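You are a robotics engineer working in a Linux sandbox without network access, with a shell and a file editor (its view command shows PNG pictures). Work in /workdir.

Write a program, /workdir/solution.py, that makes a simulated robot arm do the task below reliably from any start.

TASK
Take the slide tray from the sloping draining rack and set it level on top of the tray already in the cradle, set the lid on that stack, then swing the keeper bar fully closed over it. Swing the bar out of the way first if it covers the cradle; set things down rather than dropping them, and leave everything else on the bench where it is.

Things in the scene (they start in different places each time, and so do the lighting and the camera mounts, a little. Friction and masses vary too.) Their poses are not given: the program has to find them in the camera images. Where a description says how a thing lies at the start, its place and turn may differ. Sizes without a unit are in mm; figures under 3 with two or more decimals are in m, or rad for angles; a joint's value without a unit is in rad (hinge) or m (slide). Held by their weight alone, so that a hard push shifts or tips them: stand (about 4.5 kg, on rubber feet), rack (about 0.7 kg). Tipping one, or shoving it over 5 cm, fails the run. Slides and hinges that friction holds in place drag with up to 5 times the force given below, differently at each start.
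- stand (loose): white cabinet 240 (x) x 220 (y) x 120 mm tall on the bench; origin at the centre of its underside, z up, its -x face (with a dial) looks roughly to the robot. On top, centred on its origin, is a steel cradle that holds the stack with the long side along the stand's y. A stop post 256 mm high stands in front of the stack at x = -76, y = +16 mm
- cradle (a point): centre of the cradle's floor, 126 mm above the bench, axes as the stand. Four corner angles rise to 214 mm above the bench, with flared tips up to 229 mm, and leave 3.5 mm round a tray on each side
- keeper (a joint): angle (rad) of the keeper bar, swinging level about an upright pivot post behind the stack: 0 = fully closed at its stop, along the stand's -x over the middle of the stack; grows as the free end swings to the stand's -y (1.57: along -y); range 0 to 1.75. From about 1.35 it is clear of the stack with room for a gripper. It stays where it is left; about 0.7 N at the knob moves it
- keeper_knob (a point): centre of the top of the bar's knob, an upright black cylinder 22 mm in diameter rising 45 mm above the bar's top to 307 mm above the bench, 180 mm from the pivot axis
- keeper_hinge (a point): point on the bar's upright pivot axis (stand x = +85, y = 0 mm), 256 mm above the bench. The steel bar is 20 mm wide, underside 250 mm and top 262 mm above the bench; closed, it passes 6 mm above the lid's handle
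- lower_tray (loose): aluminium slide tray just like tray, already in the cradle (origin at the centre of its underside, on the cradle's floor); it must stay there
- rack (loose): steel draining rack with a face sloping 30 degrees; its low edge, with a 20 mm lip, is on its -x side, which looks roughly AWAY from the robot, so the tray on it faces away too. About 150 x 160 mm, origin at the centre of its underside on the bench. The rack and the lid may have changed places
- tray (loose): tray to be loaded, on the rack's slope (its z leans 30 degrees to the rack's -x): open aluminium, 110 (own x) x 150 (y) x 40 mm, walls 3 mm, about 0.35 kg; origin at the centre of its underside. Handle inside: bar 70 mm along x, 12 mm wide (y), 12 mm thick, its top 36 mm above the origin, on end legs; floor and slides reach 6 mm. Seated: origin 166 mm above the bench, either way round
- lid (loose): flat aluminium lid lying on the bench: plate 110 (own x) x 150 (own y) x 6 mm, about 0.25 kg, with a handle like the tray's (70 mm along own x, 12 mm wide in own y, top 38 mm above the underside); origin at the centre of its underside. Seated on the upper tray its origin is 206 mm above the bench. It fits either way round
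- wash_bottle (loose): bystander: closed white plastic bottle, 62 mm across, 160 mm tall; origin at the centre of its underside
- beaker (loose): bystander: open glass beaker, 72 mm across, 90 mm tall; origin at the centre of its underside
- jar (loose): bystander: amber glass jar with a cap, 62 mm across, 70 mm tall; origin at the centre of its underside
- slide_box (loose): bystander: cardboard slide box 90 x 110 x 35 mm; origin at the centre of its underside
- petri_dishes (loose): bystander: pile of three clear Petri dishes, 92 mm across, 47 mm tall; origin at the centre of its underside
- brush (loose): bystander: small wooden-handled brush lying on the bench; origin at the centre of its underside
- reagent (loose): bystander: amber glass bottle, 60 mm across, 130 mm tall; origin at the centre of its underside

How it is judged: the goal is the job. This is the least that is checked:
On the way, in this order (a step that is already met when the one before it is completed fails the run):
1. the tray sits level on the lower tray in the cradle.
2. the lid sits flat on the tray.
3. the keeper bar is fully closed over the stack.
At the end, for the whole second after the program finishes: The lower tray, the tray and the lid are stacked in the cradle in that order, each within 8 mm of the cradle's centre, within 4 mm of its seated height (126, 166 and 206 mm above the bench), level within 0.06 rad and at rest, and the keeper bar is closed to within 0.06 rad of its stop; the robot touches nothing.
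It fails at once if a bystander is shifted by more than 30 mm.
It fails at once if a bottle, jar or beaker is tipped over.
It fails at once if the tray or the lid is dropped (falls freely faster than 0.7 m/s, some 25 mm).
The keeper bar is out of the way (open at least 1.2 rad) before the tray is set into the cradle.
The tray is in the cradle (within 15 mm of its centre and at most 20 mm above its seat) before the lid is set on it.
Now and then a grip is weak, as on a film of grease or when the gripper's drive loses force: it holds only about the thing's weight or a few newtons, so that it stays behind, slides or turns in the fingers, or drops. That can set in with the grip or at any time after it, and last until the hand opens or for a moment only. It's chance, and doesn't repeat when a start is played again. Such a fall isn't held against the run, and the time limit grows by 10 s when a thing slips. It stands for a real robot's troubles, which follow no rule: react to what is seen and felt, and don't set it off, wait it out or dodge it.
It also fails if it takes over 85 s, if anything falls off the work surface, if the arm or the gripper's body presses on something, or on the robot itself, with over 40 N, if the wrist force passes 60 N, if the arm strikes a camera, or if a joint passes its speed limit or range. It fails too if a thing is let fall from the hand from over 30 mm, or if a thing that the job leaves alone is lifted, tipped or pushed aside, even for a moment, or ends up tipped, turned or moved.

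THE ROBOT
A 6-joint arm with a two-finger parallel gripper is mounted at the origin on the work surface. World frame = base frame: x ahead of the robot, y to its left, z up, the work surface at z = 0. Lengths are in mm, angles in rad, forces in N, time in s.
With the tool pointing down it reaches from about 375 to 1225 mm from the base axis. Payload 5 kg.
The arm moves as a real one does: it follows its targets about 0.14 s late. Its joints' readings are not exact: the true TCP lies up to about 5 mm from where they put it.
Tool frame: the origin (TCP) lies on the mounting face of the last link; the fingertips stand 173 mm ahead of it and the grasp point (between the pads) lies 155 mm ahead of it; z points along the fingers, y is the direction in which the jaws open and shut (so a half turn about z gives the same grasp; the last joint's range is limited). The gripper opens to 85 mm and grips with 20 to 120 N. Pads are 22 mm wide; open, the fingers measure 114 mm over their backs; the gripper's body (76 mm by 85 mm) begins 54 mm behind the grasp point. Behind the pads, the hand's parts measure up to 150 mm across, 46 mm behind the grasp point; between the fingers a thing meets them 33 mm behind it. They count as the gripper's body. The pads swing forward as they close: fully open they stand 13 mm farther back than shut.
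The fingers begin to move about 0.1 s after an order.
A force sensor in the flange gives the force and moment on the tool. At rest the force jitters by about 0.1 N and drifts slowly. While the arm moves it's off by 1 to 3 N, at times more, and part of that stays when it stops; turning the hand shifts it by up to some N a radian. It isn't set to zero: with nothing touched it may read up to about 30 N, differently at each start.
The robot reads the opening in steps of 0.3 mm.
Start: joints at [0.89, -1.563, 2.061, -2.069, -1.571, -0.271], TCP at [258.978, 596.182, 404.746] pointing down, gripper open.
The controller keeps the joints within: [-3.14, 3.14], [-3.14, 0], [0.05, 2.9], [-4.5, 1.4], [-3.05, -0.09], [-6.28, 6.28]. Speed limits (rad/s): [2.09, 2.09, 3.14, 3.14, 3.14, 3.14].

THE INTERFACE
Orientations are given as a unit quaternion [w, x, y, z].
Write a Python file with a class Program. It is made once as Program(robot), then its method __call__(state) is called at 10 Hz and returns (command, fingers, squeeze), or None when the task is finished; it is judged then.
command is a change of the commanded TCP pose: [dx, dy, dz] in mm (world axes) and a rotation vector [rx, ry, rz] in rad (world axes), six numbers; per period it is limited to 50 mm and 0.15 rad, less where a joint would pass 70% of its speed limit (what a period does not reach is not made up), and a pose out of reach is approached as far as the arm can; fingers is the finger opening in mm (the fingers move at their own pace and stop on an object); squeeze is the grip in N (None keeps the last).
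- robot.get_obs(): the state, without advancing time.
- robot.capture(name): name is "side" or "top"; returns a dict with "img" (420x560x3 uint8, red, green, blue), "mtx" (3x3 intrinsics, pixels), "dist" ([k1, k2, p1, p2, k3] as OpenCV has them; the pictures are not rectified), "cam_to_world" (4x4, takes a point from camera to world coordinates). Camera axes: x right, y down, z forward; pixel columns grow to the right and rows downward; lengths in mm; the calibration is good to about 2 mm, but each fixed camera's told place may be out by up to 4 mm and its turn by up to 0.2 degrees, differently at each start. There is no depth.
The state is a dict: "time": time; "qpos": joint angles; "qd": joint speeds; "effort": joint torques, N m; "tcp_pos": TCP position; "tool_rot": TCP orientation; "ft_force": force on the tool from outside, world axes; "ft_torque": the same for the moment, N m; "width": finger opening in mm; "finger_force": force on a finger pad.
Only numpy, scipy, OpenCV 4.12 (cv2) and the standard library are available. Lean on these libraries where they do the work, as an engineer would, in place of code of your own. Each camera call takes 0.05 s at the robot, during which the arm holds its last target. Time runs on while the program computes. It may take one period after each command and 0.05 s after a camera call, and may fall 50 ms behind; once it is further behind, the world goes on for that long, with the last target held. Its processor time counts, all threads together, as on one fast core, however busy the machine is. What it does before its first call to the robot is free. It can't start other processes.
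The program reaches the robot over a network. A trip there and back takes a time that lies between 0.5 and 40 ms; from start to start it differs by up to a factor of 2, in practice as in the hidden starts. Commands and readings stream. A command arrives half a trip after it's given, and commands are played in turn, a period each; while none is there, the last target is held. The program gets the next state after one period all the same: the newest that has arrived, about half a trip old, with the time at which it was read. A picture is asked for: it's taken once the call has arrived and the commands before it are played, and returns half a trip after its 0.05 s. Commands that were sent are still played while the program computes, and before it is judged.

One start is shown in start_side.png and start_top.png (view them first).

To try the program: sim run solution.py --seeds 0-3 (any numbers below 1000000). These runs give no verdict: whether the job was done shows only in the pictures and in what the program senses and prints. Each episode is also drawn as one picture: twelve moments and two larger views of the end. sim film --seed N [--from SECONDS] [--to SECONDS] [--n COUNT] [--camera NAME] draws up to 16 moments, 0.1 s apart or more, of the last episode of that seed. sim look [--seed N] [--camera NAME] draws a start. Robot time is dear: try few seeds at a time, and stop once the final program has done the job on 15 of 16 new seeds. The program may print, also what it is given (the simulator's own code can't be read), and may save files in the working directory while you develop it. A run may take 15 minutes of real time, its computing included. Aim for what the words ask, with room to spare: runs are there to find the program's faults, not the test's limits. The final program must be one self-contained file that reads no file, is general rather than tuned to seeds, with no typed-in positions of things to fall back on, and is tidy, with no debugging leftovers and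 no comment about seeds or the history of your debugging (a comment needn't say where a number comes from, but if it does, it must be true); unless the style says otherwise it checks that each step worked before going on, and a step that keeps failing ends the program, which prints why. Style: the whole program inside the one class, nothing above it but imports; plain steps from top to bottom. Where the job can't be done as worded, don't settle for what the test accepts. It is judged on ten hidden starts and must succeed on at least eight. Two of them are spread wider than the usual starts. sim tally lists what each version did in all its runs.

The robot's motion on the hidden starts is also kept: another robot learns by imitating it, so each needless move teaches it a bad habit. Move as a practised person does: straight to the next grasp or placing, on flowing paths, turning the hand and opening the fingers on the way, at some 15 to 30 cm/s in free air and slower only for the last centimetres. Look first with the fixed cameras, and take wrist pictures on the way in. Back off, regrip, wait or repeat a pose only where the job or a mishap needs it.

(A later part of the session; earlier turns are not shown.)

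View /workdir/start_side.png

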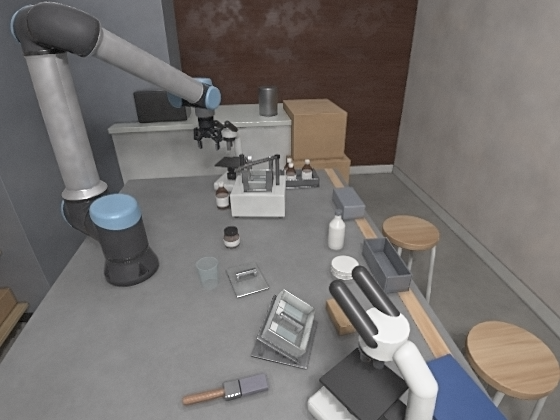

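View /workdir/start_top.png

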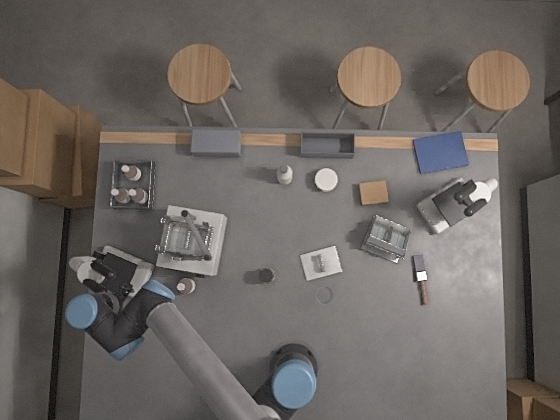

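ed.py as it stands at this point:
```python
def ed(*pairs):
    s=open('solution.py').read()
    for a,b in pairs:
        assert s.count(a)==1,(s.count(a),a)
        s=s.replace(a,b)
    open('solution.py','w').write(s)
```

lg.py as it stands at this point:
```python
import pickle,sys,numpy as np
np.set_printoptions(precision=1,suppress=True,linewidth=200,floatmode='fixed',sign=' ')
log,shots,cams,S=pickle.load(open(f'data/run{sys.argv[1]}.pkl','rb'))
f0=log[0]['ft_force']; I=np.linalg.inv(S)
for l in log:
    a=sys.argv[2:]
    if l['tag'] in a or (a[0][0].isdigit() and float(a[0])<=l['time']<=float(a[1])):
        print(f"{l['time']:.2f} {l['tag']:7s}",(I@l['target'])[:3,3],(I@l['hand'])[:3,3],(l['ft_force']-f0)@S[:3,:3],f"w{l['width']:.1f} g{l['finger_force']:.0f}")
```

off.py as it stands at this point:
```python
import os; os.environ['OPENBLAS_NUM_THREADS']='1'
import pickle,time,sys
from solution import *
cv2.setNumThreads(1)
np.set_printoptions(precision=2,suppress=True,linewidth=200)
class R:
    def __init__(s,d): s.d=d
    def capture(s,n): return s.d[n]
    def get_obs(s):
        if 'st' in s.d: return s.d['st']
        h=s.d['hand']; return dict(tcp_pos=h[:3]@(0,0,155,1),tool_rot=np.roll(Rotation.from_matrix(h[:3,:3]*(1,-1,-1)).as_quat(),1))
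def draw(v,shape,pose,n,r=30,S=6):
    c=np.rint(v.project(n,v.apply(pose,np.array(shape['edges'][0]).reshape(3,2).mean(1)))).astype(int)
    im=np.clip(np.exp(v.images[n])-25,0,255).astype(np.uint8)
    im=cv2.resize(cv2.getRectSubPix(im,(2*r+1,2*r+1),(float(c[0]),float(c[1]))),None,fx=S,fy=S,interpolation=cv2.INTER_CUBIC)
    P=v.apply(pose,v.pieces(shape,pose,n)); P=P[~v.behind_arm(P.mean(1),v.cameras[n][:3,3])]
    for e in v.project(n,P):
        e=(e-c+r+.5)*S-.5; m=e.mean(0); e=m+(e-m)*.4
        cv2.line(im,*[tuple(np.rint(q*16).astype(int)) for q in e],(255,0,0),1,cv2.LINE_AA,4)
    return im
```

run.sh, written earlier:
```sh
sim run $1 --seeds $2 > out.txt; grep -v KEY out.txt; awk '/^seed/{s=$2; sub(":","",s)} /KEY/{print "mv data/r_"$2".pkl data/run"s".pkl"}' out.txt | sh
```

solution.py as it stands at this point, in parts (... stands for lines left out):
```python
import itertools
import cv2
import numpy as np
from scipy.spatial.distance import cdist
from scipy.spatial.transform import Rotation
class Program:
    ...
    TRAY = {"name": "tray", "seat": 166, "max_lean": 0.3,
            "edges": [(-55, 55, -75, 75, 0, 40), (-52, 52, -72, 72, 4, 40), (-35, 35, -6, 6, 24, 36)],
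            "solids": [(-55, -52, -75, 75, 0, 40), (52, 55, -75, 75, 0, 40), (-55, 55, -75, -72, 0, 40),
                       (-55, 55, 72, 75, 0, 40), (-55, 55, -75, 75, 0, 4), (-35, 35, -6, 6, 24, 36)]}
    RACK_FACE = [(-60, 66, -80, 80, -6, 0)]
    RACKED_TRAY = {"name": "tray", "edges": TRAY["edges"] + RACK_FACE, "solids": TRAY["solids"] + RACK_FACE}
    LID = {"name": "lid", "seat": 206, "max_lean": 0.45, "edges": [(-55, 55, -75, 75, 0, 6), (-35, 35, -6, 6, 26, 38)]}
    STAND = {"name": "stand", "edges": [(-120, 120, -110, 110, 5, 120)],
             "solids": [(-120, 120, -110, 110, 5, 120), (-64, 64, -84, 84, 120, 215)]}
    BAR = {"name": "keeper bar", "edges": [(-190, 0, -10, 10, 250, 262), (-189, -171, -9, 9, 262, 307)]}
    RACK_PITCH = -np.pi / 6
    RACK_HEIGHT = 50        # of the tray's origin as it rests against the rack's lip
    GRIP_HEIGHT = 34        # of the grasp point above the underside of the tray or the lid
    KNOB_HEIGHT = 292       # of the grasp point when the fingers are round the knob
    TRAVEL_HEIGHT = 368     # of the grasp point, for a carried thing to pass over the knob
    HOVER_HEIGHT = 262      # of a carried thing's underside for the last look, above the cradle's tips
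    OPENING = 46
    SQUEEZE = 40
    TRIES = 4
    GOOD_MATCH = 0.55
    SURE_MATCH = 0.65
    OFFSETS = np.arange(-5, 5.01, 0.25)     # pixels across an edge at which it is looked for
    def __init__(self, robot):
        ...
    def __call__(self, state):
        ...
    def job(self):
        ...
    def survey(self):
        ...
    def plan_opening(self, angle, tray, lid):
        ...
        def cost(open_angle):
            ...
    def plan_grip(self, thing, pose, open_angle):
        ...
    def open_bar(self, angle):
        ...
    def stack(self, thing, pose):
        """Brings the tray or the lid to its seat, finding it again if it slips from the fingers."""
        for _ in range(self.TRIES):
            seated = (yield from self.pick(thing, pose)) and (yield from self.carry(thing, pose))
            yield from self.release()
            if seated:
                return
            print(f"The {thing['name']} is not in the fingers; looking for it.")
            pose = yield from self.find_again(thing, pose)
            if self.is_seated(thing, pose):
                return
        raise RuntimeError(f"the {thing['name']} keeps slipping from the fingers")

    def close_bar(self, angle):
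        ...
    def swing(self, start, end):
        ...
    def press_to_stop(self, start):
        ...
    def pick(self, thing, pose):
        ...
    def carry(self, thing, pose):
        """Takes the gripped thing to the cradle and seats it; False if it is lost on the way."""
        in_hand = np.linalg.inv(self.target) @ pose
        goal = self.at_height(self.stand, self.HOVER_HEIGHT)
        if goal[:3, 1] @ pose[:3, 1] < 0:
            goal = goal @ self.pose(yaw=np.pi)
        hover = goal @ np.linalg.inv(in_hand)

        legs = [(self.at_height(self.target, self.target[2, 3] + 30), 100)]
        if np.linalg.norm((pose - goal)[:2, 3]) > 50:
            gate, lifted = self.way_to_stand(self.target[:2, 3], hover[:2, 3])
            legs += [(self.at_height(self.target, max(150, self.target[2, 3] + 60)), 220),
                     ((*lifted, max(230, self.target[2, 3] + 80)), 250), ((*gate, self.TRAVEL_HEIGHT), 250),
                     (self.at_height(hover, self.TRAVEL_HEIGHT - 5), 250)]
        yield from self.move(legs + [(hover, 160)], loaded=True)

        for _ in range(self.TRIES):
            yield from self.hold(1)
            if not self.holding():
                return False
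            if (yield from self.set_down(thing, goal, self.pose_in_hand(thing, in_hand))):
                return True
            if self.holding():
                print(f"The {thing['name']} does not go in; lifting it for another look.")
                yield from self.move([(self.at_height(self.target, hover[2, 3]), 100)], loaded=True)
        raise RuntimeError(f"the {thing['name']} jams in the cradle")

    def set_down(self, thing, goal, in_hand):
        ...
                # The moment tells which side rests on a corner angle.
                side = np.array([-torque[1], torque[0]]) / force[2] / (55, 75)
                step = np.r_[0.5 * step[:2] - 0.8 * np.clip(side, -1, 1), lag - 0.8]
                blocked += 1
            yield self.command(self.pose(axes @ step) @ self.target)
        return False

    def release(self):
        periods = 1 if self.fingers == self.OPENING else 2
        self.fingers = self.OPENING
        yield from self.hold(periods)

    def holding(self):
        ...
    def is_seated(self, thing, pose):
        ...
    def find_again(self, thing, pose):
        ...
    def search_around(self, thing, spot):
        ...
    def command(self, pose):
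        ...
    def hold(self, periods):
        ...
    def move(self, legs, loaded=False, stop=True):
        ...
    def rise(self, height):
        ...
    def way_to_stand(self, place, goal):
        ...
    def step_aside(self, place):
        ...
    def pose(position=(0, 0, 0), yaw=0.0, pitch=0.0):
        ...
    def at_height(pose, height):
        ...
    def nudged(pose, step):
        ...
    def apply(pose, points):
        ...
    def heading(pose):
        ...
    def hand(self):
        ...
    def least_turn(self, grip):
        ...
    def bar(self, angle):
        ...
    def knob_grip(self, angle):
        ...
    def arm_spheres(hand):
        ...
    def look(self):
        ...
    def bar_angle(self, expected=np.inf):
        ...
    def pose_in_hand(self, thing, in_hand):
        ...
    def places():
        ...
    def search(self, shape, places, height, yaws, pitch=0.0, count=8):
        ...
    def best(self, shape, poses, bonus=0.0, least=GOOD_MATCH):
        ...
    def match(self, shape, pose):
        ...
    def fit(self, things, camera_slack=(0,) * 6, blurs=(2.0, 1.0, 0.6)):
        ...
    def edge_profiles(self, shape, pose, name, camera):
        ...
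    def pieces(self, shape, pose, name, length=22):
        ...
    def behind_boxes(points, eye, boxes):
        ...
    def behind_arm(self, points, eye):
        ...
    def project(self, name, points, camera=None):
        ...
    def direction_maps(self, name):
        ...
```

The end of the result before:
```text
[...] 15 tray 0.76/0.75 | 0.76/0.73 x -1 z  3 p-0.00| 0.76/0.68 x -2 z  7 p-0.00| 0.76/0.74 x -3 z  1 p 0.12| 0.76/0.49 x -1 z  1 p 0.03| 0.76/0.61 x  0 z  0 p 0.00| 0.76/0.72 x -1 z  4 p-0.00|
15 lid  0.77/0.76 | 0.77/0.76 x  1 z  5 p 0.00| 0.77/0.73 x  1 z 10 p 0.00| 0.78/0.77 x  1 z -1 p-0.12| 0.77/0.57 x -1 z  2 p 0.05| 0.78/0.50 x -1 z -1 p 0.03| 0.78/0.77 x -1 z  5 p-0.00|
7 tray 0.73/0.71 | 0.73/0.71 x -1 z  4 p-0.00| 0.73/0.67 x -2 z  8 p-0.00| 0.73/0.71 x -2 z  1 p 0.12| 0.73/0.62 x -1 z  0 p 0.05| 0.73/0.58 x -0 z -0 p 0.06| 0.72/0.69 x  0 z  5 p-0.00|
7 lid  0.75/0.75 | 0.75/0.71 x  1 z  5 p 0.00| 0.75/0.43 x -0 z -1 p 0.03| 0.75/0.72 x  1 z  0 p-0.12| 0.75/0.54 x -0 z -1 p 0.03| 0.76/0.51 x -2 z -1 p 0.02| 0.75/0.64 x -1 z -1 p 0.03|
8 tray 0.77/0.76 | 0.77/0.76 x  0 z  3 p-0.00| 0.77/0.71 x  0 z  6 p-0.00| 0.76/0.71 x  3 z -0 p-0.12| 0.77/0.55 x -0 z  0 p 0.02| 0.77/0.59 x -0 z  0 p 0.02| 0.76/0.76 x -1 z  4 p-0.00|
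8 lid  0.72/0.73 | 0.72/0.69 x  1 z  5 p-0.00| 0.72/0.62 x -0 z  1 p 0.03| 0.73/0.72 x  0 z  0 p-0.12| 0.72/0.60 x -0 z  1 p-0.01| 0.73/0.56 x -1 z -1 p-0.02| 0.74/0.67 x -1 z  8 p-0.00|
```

```bash
cd /workdir; python3 - <<'E'
from ed import ed
s=open('solution.py').read()
def between(a,b): return s[s.index(a):s.index(b)]
ed((between('            if (yield from self.set_down(','    def release'),
'''            outcome = yield from self.set_down(thing, goal, self.pose_in_hand(thing, in_hand))
            if outcome != "missed":
                return outcome == "seated"
            print(f"The {thing['name']} does not go in; lifting it for another look.")
            yield from self.move([(self.at_height(self.target, hover[2, 3]), 100)], loaded=True)
        raise RuntimeError(f"the {thing['name']} does not go into the cradle")

    def set_down(self, thing, goal, in_hand):
        """Lowers the thing by feel, giving way to the corner angles.

        Returns "seated", "doubtful" (it rests a little high), "lost" (it left the fingers) or "missed".
        """
        lean = np.arctan2(in_hand[2, 0], in_hand[2, 2])
        tilt = np.clip(lean, -thing["max_lean"], thing["max_lean"]) - lean
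        droop = 55 * abs(tilt)
        entry = self.at_height(goal, 238 + droop) @ self.pose(pitch=tilt) @ np.linalg.inv(in_hand)
        yield from self.move([(entry, 100)], loaded=True, stop=False)
        rest_force, rest_torque = self.state["ft_force"], self.state["ft_torque"]
        axes = self.stand[:3, :3]

        blocked = 0
        for _ in range(90):
            if not self.holding():
                return "lost"
            hand = self.hand()
            underside = (hand @ in_hand)[:3, 3]
            force = self.state["ft_force"] - rest_force
            torque = 1000 * (self.state["ft_torque"] - rest_torque) + np.cross(self.state["tcp_pos"] - underside, force)
            force, torque = force @ axes, torque @ axes
            lowest = underside[2] - droop
            gap = lowest - thing["seat"]
            lag = hand[2, 3] - self.target[2, 3]
            if gap + droop < -14 or np.linalg.norm((self.target - entry)[:2, 3]) > 15:
                return "missed"
            if blocked > 25:
                return "doubtful" if gap < 18 else "missed"

            give = np.clip(0.12 * (force[:2] - np.clip(force[:2], -2, 2)), -0.8, 0.8)
            if force[2] < 3.5:
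                step = np.r_[give, -1.0 if gap - lag < 5 else -2.5 if lowest > 210 or gap - lag < 18 else -4.5]
            elif gap < 5 or lowest < 185:
                # Contact that comes early may be of one edge only, and takes more force to press level.
                if force[2] > 4 + np.clip(gap + droop - 3, 0, 8) + 0.8 * np.linalg.norm(force[:2]):
                    self.fingers = self.OPENING
                    yield self.command(self.at_height(self.target, hand[2, 3] - 0.5))
                    return "seated"
                step = np.r_[give, max(lag - 2.5, -0.8)]
            else:
                # The moment tells which side rests on a corner angle.
                side = np.array([-torque[1], torque[0]]) / force[2] / (55, 75)
                step = np.r_[0.5 * give - 0.8 * np.clip(side, -1, 1), lag - 0.8]
                blocked += 1
            yield self.command(self.pose(axes @ step) @ self.target)
        return "missed"

'''),
("is not in the fingers; looking for it.","has slipped; looking for it."),
("False if it is lost on the way.","says whether it was felt to seat."))
E
cat > inj2.py <<'E'

B2=Program
class Program(B2):
    def pose_in_hand(s,th,ih):
        return s.pose(ERR[:3],pitch=ERR[3])@super().pose_in_hand(th,ih)
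E
(cat solution.py hook.py inj2.py; echo "ERR=(0,0,11,0)") > dev.py; sh run.sh dev.py 10
(cat solution.py hook.py inj2.py; echo "ERR=(0,0,4,.13)") > dev.py; sh run.sh dev.py 13
(cat solution.py hook.py inj2.py; echo "ERR=(7,-7,0,0)") > dev.py; sh run.sh dev.py 4; python3 lg.py 4 set_down | head -64
```

```text
seed 10: ran (40.98 s, 1.78 s of it while the program computed)
  peaks (forces smoothed over 0.04 s; joint_speed as a share of its limit): {'wrist_N': 39.03, 'joint_speed': 0.44}
  printed:
    0.1 bar 0.823 m 0.72
    plan 1.55 tray [ 173.5  -584.41] lid [ 117.47 -384.9 ] [0.78 0.7  0.73]
    5.7 bar 1.527 m 0.71
    14.1 inhand tray [0.79 0.99 1.24] [-0.   -0.    0.09] 0.73
    17.1 set seated [ 1.59  0.99 12.23] F 28.1
    25.9 inhand lid [ 3.16  0.6  -0.08] [-0.   -0.   -0.07] 0.66
    30.2 set doubtful [-5.11  3.04 13.21] F 39.2
    The lid has slipped; looking for it.
    32.9 bar 1.521 m 0.71
    32.9 found [534.2  384.3  203.78] [0. 0. 1.] 0.71167064 was [578.18 -22.05   0.  ]
    stop True 1.4
    39.6 bar 0.005 m 0.67
    Done: tray and lid are stacked and the keeper bar is closed.
seed 10 drawn, picture: /workdir/pics/film_39_10.png
1 run
seed 13: ran (68.74 s, 1.89 s of it while the program computed)
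  peaks (forces smoothed over 0.04 s; joint_speed as a share of its limit): {'wrist_N': 52.55, 'joint_speed': 0.46}
  printed:
    0.1 bar 1.030 m 0.75
    plan 1.55 tray [  77.3  -568.76] lid [  -6.06 -382.69] [0.81 0.75 0.82]
    5.9 bar 1.534 m 0.84
    14.0 inhand tray [-0.32 -1.72 -0.29] [ 0.   -0.   -0.05] 0.79
    18.4 set missed [-8.12  7.67 49.79] F 28.0
    The tray does not go in; lifting it for another look.
    19.7 inhand tray [ 0.21 -1.08 -0.72] [ 0.  -0.  -0.2] 0.78
    22.9 set seated [-0.5   0.46  6.92] F 12.2
    31.5 inhand lid [-2.66  0.31 -0.04] [ 0.   -0.   -0.08] 0.83
    35.5 set doubtful [ 8.63  0.79 16.34] F 47.3
    The lid has slipped; looking for it.
    38.2 bar 1.500 m 0.75
    38.2 found [558.76 302.97 211.7 ] [ 0.12 -0.04  0.99] 0.83408165 was [500.3  -76.52   0.  ]
    42.8 inhand lid [ 0.84 -0.07 -1.3 ] [ 0.   -0.   -0.06] 0.82
    46.8 set missed [ 9.54  0.93 18.48] F 54.7
    The lid does not go in; lifting it for another look.
    47.9 inhand lid [-1.1  -0.01 -1.65] [ 0.   -0.   -0.05] 0.87
    52.0 set doubtful [ 7.38  1.02 16.24] F 53.1
    The lid has slipped; looking for it.
    52.6 found [561.43 303.53 211.59] [ 0.11 -0.04  0.99] 0.7817436 was [558.76 302.97 211.7 ]
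    55.4 inhand lid [ 0.63  0.16 -1.26] [0.   0.   0.02] 0.82
    59.4 set doubtful [ 9.08  1.07 17.55] F 55.0
    The lid has slipped; looking for it.
    60.0 found [561.5  303.59 211.5 ] [ 0.11 -0.05  0.99] 0.77121997 was [561.43 303.53 211.59]
    62.8 inhand lid [ 0.17  0.28 -1.23] [ 0. -0. -0.] 0.82
    66.8 set doubtful [10.85  1.71 17.97] F 54.1
    The lid has slipped; looking for it.
    67.4 found [562.17 302.89 211.38] [ 0.11 -0.05  0.99] 0.78477645 was [561.5  303.59 211.5 ]
    Stopped: the lid keeps slipping from the fingers.
seed 13 drawn, picture: /workdir/pics/film_40_13.png
1 run
seed 4: ran (47.28 s, 1.03 s of it while the program computed)
  peaks (forces smoothed over 0.04 s; joint_speed as a share of its limit): {'wrist_N': 36.51, 'joint_speed': 0.48}
  printed:
    0.1 bar 0.520 m 0.72
    plan 1.55 tray [ 202.7 -593.1] lid [  97.41 -404.92] [0.73 0.72 0.82]
    5.5 bar 1.526 m 0.72
    13.9 inhand tray [-0.5  -1.65  0.39] [-0.    0.   -0.01] 0.71
    18.2 set missed [-4.57  7.95 53.05] F 38.2
    The tray does not go in; lifting it for another look.
    19.3 inhand tray [ 1.1  -2.26 -0.05] [0.   0.   0.12] 0.74
    23.5 set seated [ 1.68 -1.98 -0.19] F 14.5
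    The lid has slipped; looking for it.
    29.3 found [487.91 -40.99   0.  ] [0. 0. 1.] 0.6724763743438691 was [491.62 -42.97   0.  ]
    35.1 inhand lid [-1.35 -1.15 -0.52] [-0.   -0.   -0.03] 0.74
    37.8 set seated [ 2.48 -1.94  0.92] F 17.4
    stop True 9.5
    45.9 bar 0.016 m 0.65
    Done: tray and lid are stacked and the keeper bar is closed.
seed 4 drawn, picture: /workdir/pics/film_41_4.png
1 run
13.93 set_down [ -0.3   0.4 295.0] [ -0.2  -0.1 295.8] [-0.2  5.7 -2.8] w11.3 g41
14.07 set_down [ -1.1   1.4 291.9] [ -0.2  -0.1 295.7] [ 0.0  5.7 -2.7] w11.3 g41
14.18 set_down [ -2.4   3.2 286.9] [ -0.3   0.2 295.0] [ 0.1  5.7 -2.4] w11.3 g41
14.28 set_down [ -4.1   5.4 280.8] [ -0.9   1.0 292.7] [-0.5  5.6 -2.5] w11.3 g41
14.38 set_down [ -5.4   7.2 275.7] [ -2.0   2.5 288.6] [-0.4  5.4 -2.1] w11.3 g41
14.47 set_down [ -6.2   8.3 272.6] [ -3.5   4.4 283.2] [-0.3  5.1 -2.0] w11.3 g41
14.57 set_down [ -6.2   8.3 270.1] [ -4.9   6.2 277.9] [-0.5  5.3 -2.6] w11.3 g41
14.68 set_down [ -6.2   8.3 267.6] [ -5.9   7.5 273.9] [-1.0  6.0 -2.8] w11.3 g41
14.78 set_down [ -6.2   8.3 265.1] [ -6.3   8.0 271.0] [-0.2  5.0 -2.6] w11.3 g41
14.88 set_down [ -6.2   8.3 262.6] [ -6.4   8.2 268.5] [-0.4  5.5 -3.0] w11.3 g41
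14.97 set_down [ -6.2   8.3 260.1] [ -6.4   8.2 266.0] [-0.0  5.1 -2.8] w11.3 g41
15.07 set_down [ -6.2   8.3 257.6] [ -6.4   8.2 263.5] [-0.6  4.9 -2.8] w11.3 g41
15.18 set_down [ -6.2   8.3 255.1] [ -6.4   8.2 261.0] [-0.4  5.4 -3.0] w11.3 g41
15.28 set_down [ -6.2   8.3 252.6] [ -6.4   8.2 258.5] [-0.2  4.9 -2.6] w11.3 g41
15.38 set_down [ -6.2   8.3 250.1] [ -6.4   8.2 256.0] [-0.5  5.3 -2.2] w11.3 g41
15.47 set_down [ -6.2   8.3 247.6] [ -6.3   8.2 253.6] [ 1.1  5.0 -0.6] w11.3 g41
15.57 set_down [ -6.3   8.4 250.8] [ -5.8   8.2 251.6] [ 4.4 -2.8  9.7] w11.3 g43
15.68 set_down [ -6.2   8.5 249.4] [ -5.2   8.1 250.2] [  5.9 -10.6  17.7] w11.3 g44
15.78 set_down [ -6.5   8.9 249.8] [ -5.3   8.1 250.6] [ 6.8 -7.6  8.0] w11.3 g43
15.88 set_down [ -6.6   9.3 249.7] [ -5.3   8.2 250.5] [  6.3 -10.2  12.4] w11.3 g43
15.97 set_down [ -6.7   9.7 249.7] [ -5.3   8.3 250.5] [  7.0 -12.9  12.2] w11.3 g43
16.07 set_down [ -6.8  10.1 249.8] [ -5.4   8.6 250.6] [  7.6 -16.2  13.1] w11.3 g43
16.18 set_down [ -7.0  10.5 249.8] [ -5.5   8.8 250.6] [  7.4 -19.2  14.4] w11.3 g44
16.27 set_down [ -7.1  10.9 249.8] [ -5.6   9.2 250.6] [  8.0 -19.7  14.8] w11.3 g44
16.38 set_down [ -7.2  11.3 249.9] [ -5.6   9.6 250.7] [  8.6 -20.3  15.8] w11.3 g44
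16.48 set_down [ -7.4  11.7 250.1] [ -5.6  10.0 250.9] [  9.5 -20.5  16.5] w11.3 g44
16.57 set_down [ -7.5  12.1 250.2] [ -5.7  10.4 251.0] [ 11.0 -20.4  16.0] w11.3 g44
16.68 set_down [ -7.8  12.5 250.4] [ -5.8  10.8 251.2] [ 12.2 -20.5  15.7] w11.3 g44
16.77 set_down [ -8.2  12.9 250.5] [ -5.8  11.2 251.3] [ 13.7 -20.0  14.9] w11.3 g44
16.88 set_down [ -8.6  13.3 250.7] [ -6.0  11.6 251.5] [ 15.6 -20.2  14.1] w11.3 g44
16.98 set_down [ -9.0  13.7 250.9] [ -6.2  12.0 251.7] [ 17.8 -20.3  13.5] w11.3 g43
17.07 set_down [ -9.4  14.1 251.2] [ -6.4  12.4 252.0] [ 20.0 -19.9  13.2] w11.3 g43
17.18 set_down [ -9.8  14.5 251.5] [ -6.6  12.8 252.3] [ 21.5 -20.1  13.2] w11.3 g43
17.27 set_down [-10.2  14.9 251.7] [ -7.1  13.2 252.5] [ 17.5 -19.4  11.4] w11.3 g43
17.38 set_down [-10.6  15.3 251.6] [ -7.9  13.5 252.4] [ 15.9 -18.3  10.1] w11.3 g43
17.48 set_down [-11.0  15.7 251.6] [ -8.4  13.9 252.4] [ 16.4 -18.1   8.8] w11.3 g43
17.57 set_down [-11.4  16.1 251.6] [ -8.8  14.3 252.4] [ 16.9 -17.9   9.5] w11.3 g43
17.68 set_down [-11.8  16.5 251.7] [ -9.2  14.7 252.5] [ 17.0 -18.1   9.2] w11.3 g43
17.77 set_down [-12.2  16.9 251.7] [ -9.6  15.1 252.5] [ 17.3 -18.1   9.2] w11.3 g43
17.88 set_down [-12.6  17.3 251.7] [-10.0  15.5 252.5] [ 16.2 -18.2   8.9] w11.3 g43
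17.98 set_down [-13.0  17.7 251.7] [-10.4  15.9 252.5] [ 16.3 -18.0   8.8] w11.3 g43
18.07 set_down [-13.4  18.1 251.7] [-10.8  16.3 252.5] [ 16.6 -18.6   9.7] w11.3 g43
18.18 set_down [-13.4  18.1 252.9] [-11.2  16.7 252.6] [ 17.2 -19.0  10.0] w11.3 g43
18.27 set_down [-13.4  18.1 256.2] [-11.6  17.0 252.7] [ 15.6 -18.7   9.3] w11.3 g43
18.38 set_down [-13.4  18.1 261.7] [-11.9  17.2 253.3] [ 13.6 -17.4   7.1] w11.3 g43
18.48 set_down [-13.4  18.1 269.4] [-12.6  17.1 255.3] [  5.0 -15.4   4.7] w11.3 g42
18.57 set_down [-13.4  18.1 278.3] [-13.3  17.0 259.2] [-1.0 -4.2 -1.7] w11.3 g42
18.68 set_down [-13.4  18.1 286.0] [-13.5  17.9 266.0] [-1.3  5.5 -3.6] w11.3 g41
18.77 set_down [-13.4  18.1 291.6] [-13.5  18.0 274.1] [-0.4  5.4 -3.2] w11.3 g41
18.88 set_down [-13.4  18.1 294.9] [-13.5  18.0 282.1] [-0.4  5.0 -2.4] w11.3 g41
18.98 set_down [-13.4  18.1 296.0] [-13.5  18.1 288.5] [-0.6  5.2 -2.8] w11.3 g41
19.07 set_down [-13.4  18.1 296.0] [-13.5  18.1 292.8] [-0.7  5.6 -2.8] w11.3 g41
19.31 set_down [-13.2  17.7 295.0] [-13.5  18.0 295.6] [-0.7  5.6 -3.6] w11.3 g41
19.41 set_down [-12.5  16.6 292.0] [-13.5  18.0 295.6] [-0.5  5.6 -3.3] w11.3 g41
19.51 set_down [-11.4  14.8 287.0] [-13.3  17.7 295.0] [-0.9  5.8 -2.9] w11.3 g41
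19.61 set_down [-10.1  12.6 281.0] [-12.8  16.9 292.8] [-0.8  6.1 -2.6] w11.3 g41
19.71 set_down [ -9.0  10.7 276.0] [-11.9  15.4 288.7] [-0.9  5.8 -2.4] w11.3 g41
19.81 set_down [ -8.3   9.6 273.0] [-10.8  13.5 283.4] [-1.3  6.1 -2.6] w11.3 g41
19.91 set_down [ -8.3   9.6 270.5] [ -9.7  11.5 278.2] [-0.8  5.7 -2.9] w11.3 g41
20.01 set_down [ -8.3   9.6 268.0] [ -8.9  10.2 274.3] [ 0.1  5.3 -3.2] w11.3 g41
20.11 set_down [ -8.3   9.6 265.5] [ -8.6   9.7 271.5] [-0.5  5.7 -3.1] w11.3 g41
20.21 set_down [ -8.3   9.6 263.0] [ -8.5   9.6 268.9] [-0.6  5.6 -2.3] w11.3 g41
20.31 set_down [ -8.3   9.6 260.5] [ -8.5   9.5 266.4] [-0.2  5.3 -2.5] w11.3 g41
20.41 set_down [ -8.3   9.6 258.0] [ -8.5   9.5 263.9] [-0.1  6.0 -2.5] w11.3 g41
Exception ignored on flushing sys.stdout:
BrokenPipeError: [Errno 32] Broken pipe
```

```bash
cd /workdir; cat > t11.py <<'E'
from off import *
np.set_printoptions(precision=1,floatmode='fixed',sign=' ')
for i,a,b,c in((4,15.2,15.5,18.2),(13,32.4,32.7,35.5),(10,27,27.3,30.2)):
    log,shots,cams,S=pickle.load(open(f'data/run{i}.pkl','rb')); r=[l for l in log if l['time']<a][-1]; print(i)
    for l in [l for l in log if b<l['time']<c][::2]:
        F=(l['ft_force']-r['ft_force'])@S[:3,:3]; M=(l['ft_torque']-r['ft_torque'])@S[:3,:3]*1e3; ax=l['hand'][:3,2]@S[:3,:3]
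        print((np.linalg.inv(S)@l['hand'])[:3,3],F,M,*[(lambda m:np.array([-m[1],m[0]])/F[2])(M+np.cross(ax*L,F)) for L in(189,230,270)])
E
python3 t11.py; python3 lg.py 4 27.6 30.5
```

```text
4
[ -5.8   8.2 251.6] [ 4.8 -8.2 12.7] [-2186.9 -1172.8   313.9] [ 20.4 -50.5] [  4.8 -24.0] [-10.5   1.9]
[ -5.3   8.1 250.6] [  7.2 -13.0  11.0] [-3439.2 -1888.8   383.1] [ 46.8 -89.4] [ 19.8 -41.2] [-6.5  5.9]
[ -5.3   8.3 250.5] [  7.4 -18.3  15.2] [-4911.5 -2014.2   401.6] [ 39.4 -95.6] [ 19.2 -46.4] [-0.4  1.7]
[ -5.5   8.8 250.6] [  7.8 -24.6  17.4] [-6605.6 -2172.4   374.3] [  39.6 -112.3] [ 21.1 -54.1] [ 3.0  2.7]
[ -5.6   9.6 250.7] [  9.0 -25.7  18.8] [-6879.3 -2513.4   376.8] [  42.3 -107.1] [ 22.5 -50.8] [ 3.1  4.1]
[ -5.7  10.4 251.0] [ 11.4 -25.8  18.9] [-6977.3 -3016.7   377.1] [  44.9 -110.6] [ 20.1 -54.8] [-4.1 -0.3]
[ -5.8  11.2 251.3] [ 14.1 -25.4  17.9] [-6990.9 -3782.3   377.5] [  62.0 -122.6] [ 29.6 -64.3] [-2.1 -7.5]
[ -6.2  12.0 251.7] [ 18.2 -25.6  16.5] [-7001.7 -4969.1   393.9] [  91.5 -130.0] [ 46.1 -66.4] [ 1.9 -4.3]
[ -6.6  12.8 252.3] [ 22.0 -25.5  16.2] [-7036.5 -6171.7   420.8] [ 124.0 -137.0] [ 68.2 -72.5] [13.7 -9.5]
[ -7.9  13.5 252.4] [ 16.3 -23.7  13.1] [-6624.3 -4565.6   206.0] [ 112.1 -163.6] [ 61.0 -89.6] [ 11.0 -17.4]
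[ -8.8  14.3 252.4] [ 17.3 -23.3  12.5] [-6596.3 -4660.6    98.3] [ 111.1 -175.0] [ 54.1 -98.2] [ -1.4 -23.4]
[ -9.6  15.1 252.5] [ 17.7 -23.5  12.2] [-6597.9 -4710.4    -3.1] [ 111.7 -177.3] [ 52.0 -98.2] [ -6.3 -21.1]
[-10.4  15.9 252.5] [ 16.7 -23.4  11.8] [-6557.0 -4572.6  -117.2] [ 118.9 -181.0] [ 60.7 -99.9] [  4.0 -20.7]
[-11.2  16.7 252.6] [ 17.6 -24.4  13.0] [-6692.1 -4767.6  -162.4] [ 110.2 -160.0] [ 54.2 -82.7] [-0.3 -7.2]
13
[  2.9  -0.3 255.3] [ 0.1  1.6  2.1] [534.4 -69.3   3.9] [   4.8  107.9] [-1.3 76.0] [-7.3 44.9]
[   3.3    0.4  251.9] [-10.8   5.9  22.8] [ 1495.5  2679.0   475.8] [-52.8  16.4] [-38.7   5.7] [-25.0  -4.7]
[   3.6    0.4  252.0] [-12.3   5.1  17.5] [ 1135.4  3311.2   420.4] [-81.0  10.1] [-57.6  -1.8] [-34.7 -13.4]
[   4.2    0.5  251.9] [-20.9   2.2  22.1] [  508.9  5322.9   331.3] [-87.3   4.2] [-54.0   0.1] [-21.6  -3.9]
[   4.6    0.6  251.7] [-30.9  -0.3  28.4] [-142.3 7748.6  226.0] [-92.4  -3.1] [-53.2  -2.7] [-15.0  -2.3]
[   5.1    0.6  251.4] [-23.1   0.4  13.0] [  482.3  5289.6   144.9] [-97.1  31.6] [-30.0  30.5] [ 35.5  29.3]
[   6.2    0.6  251.1] [-26.7   3.0  22.0] [ 1046.0  5813.6    93.5] [-60.5  21.7] [-16.2  16.1] [ 27.0  10.6]
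[   7.1    0.5  251.0] [-27.0   5.5  23.2] [ 1721.6  5760.8   174.6] [-53.9  29.0] [-11.7  19.2] [ 29.4   9.6]
[   8.0    0.4  251.1] [-28.4   6.5  26.5] [ 1967.1  6070.4   192.0] [-51.5  28.0] [-13.0  18.0] [ 24.6   8.2]
[   8.7    0.4  251.3] [-29.6   6.3  28.0] [ 1953.8  6295.4   204.9] [-50.4  26.9] [-12.5  17.5] [ 24.5   8.4]
[   9.3    0.4  251.5] [-29.8   6.0  28.2] [ 1844.8  6406.9   174.3] [-52.4  24.9] [-14.5  16.2] [ 22.4   7.6]
[  10.0    0.4  251.8] [-29.9   5.8  28.7] [ 1741.8  6519.6   162.2] [-55.3  22.5] [-18.0  14.2] [ 18.5   6.1]
[  10.8    0.4  252.0] [-30.0   5.1  29.0] [ 1614.3  6638.5   151.3] [-58.6  22.5] [-21.7  15.3] [ 14.3   8.3]
[  11.6    0.4  252.3] [-30.7   4.8  29.8] [ 1591.8  6786.4   147.3] [-58.2  22.6] [-21.3  15.8] [ 14.7   9.3]
10
[ -3.2  -0.7 245.8] [ 0.0 -0.2  0.0] [ 8.8  2.6  8.5] [-392.7 1346.9] [-458.5 1575.0] [-522.8 1797.6]
[ -2.9  -0.5 241.3] [-3.6 -2.3 21.8] [-665.1 1003.6   -8.2] [-15.1 -10.3] [-8.4 -6.0] [-1.8 -1.7]
[ -1.9   0.1 241.3] [  3.1   1.1  13.6] [ 312.7 -691.8    5.4] [ 7.0  7.7] [-2.5  4.4] [-11.9   1.2]
[ -2.5  -0.0 241.4] [  2.5   0.7  10.4] [ 221.1 -552.6   17.8] [ 7.8  7.7] [-2.0  4.7] [-11.5   1.9]
[ -3.1  -0.2 241.5] [ 2.4  0.6  9.6] [ 147.1 -509.0   11.7] [ 4.7  2.5] [-5.8 -0.3] [-16.0  -3.0]
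[ -3.7  -0.3 241.5] [ 2.5  0.2  9.2] [  65.7 -520.6   18.3] [ 4.5  2.9] [-6.8  2.0] [-17.8   1.1]
[ -4.2  -0.3 241.5] [ 2.7  0.3  9.2] [ -16.8 -526.7   13.0] [ 2.1 -7.9] [-9.8 -9.2] [-21.4 -10.5]
[ -4.7  -0.2 241.5] [ 2.5 -0.6  9.5] [-177.0 -500.9   11.0] [ 3.5 -6.4] [-7.1 -3.8] [-17.5  -1.2]
[ -5.2   0.1 241.5] [ 2.2 -0.7  9.5] [-234.6 -482.4    7.8] [  7.6 -10.7] [-1.8 -7.6] [-11.0  -4.6]
[ -5.7   0.4 241.5] [ 2.2 -1.2  9.5] [-252.1 -473.5   25.4] [ 6.2 -3.1] [-3.2  2.0] [-12.4   7.0]
[ -6.2   0.7 241.5] [ 3.6 -1.3  8.7] [-276.3 -863.2  -19.8] [21.4 -4.6] [ 4.5  1.3] [-12.1   7.1]
[ -6.6   0.9 241.5] [11.3 -2.6  5.8] [ -657.1 -2962.1   -36.4] [143.6 -28.3] [63.4 -9.8] [-14.8   8.4]
[ -7.1   1.3 241.8] [16.5 -4.9  5.9] [-1193.8 -4555.1   -22.4] [242.9 -45.6] [128.9 -11.8] [ 17.7  21.2]
[ -7.5   1.8 242.1] [ 21.4 -11.0   5.0] [-2919.9 -6043.8    -1.2] [ 399.7 -166.5] [224.1 -75.9] [ 52.9  12.5]
[ -8.4   2.5 242.3] [ 20.0 -13.2   4.0] [-3527.6 -5653.9   -24.6] [ 467.9 -258.5] [ 262.2 -122.9] [ 61.6   9.3]
27.61 pick    [  97.4 -404.9   34.0] [  97.3 -404.9   36.5] [-0.7  0.0 -0.1] w45.8 g0
27.71 pick    [  97.4 -404.9   34.0] [  97.3 -404.9   34.7] [ 0.4 -0.1  0.0] w45.8 g0
27.81 pick    [  97.4 -404.9   34.0] [  97.4 -404.9   34.1] [-0.0  0.0  0.0] w35.2 g0
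27.91 pick    [  97.4 -404.9   34.0] [  97.4 -404.9   34.0] [ 1.5 -0.2  1.9] w20.2 g0
28.01 pick    [  97.4 -404.9   34.0] [  97.7 -405.0   34.2] [-1.0  0.1  4.0] w11.3 g41
28.11 carry   [  97.4 -404.9   35.2] [  97.6 -405.0   34.2] [-0.6  0.0  4.7] w11.3 g41
28.21 carry   [  97.4 -404.9   38.9] [  97.6 -405.0   34.2] [ 0.5 -0.3 -1.1] w11.3 g40
28.31 carry   [  97.4 -404.9   45.0] [  97.2 -404.9   34.8] [ 0.4 -0.2 -3.5] w11.3 g40
28.41 carry   [  97.4 -404.9   54.9] [  97.1 -404.9   37.5] [ 0.2  0.1 -2.9] w11.3 g39
28.51 carry   [  97.4 -404.9   68.9] [  97.1 -404.9   42.5] [-0.2 -0.1 -4.5] w10.9 g39
28.61 carry   [  97.4 -404.9   85.8] [  97.1 -404.9   50.9] [-0.6  0.4 -4.0] w10.9 g39
28.71 carry   [  97.4 -404.9   85.8] [  97.2 -404.9   62.9] [-0.4 -0.3 -1.0] w7.5 g0
28.81 release [  97.4 -404.9   85.8] [  97.7 -405.0   77.5] [ 0.1  0.4  1.3] w0.0 g0
28.91 release [  97.4 -404.9   85.8] [  97.8 -405.0   84.2] [-0.0  0.3  0.3] w0.0 g0
29.01 find    [  97.4 -404.9   85.8] [  97.6 -404.9   85.5] [-0.4  0.7 -0.2] w10.9 g0
29.11 find    [  97.4 -404.9   85.8] [  97.5 -404.9   85.7] [-0.0  0.9 -0.1] w25.7 g0
29.34 pick    [  96.9 -404.8   86.9] [  97.4 -404.9   85.8] [-0.3  0.7 -0.5] w45.8 g0
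29.44 pick    [  95.9 -404.5   87.5] [  97.4 -404.9   85.8] [-0.0  1.1 -0.4] w45.8 g0
29.54 pick    [  94.9 -404.2   84.9] [  97.0 -404.8   86.5] [-0.2  0.6 -0.6] w45.8 g0
29.64 pick    [  93.9 -403.9   79.1] [  96.4 -404.6   87.0] [-0.0  0.1 -0.4] w45.8 g0
29.74 pick    [  93.3 -403.7   69.2] [  95.4 -404.3   85.6] [-0.4 -0.1  0.2] w45.8 g0
29.84 pick    [  93.3 -403.8   57.9] [  94.5 -404.0   81.1] [ 0.3 -0.2  1.4] w45.8 g0
29.94 pick    [  93.3 -403.8   48.4] [  93.9 -403.9   73.1] [ 0.2  0.0  0.9] w45.8 g0
30.04 pick    [  93.3 -403.8   41.3] [  93.6 -403.8   62.9] [-0.3 -0.2  0.7] w45.8 g0
30.14 pick    [  93.3 -403.8   37.0] [  93.4 -403.8   52.9] [-0.5  0.1 -0.1] w45.8 g0
30.24 pick    [  93.3 -403.8   34.8] [  93.3 -403.8   44.9] [ 0.6  0.8 -0.1] w45.8 g0
30.34 pick    [  93.4 -403.8   34.0] [  93.3 -403.8   39.4] [-0.5  0.9 -0.8] w45.8 g0
30.44 pick    [  93.4 -403.8   34.0] [  93.3 -403.8   36.1] [ 0.4  0.5 -0.4] w45.8 g0
```

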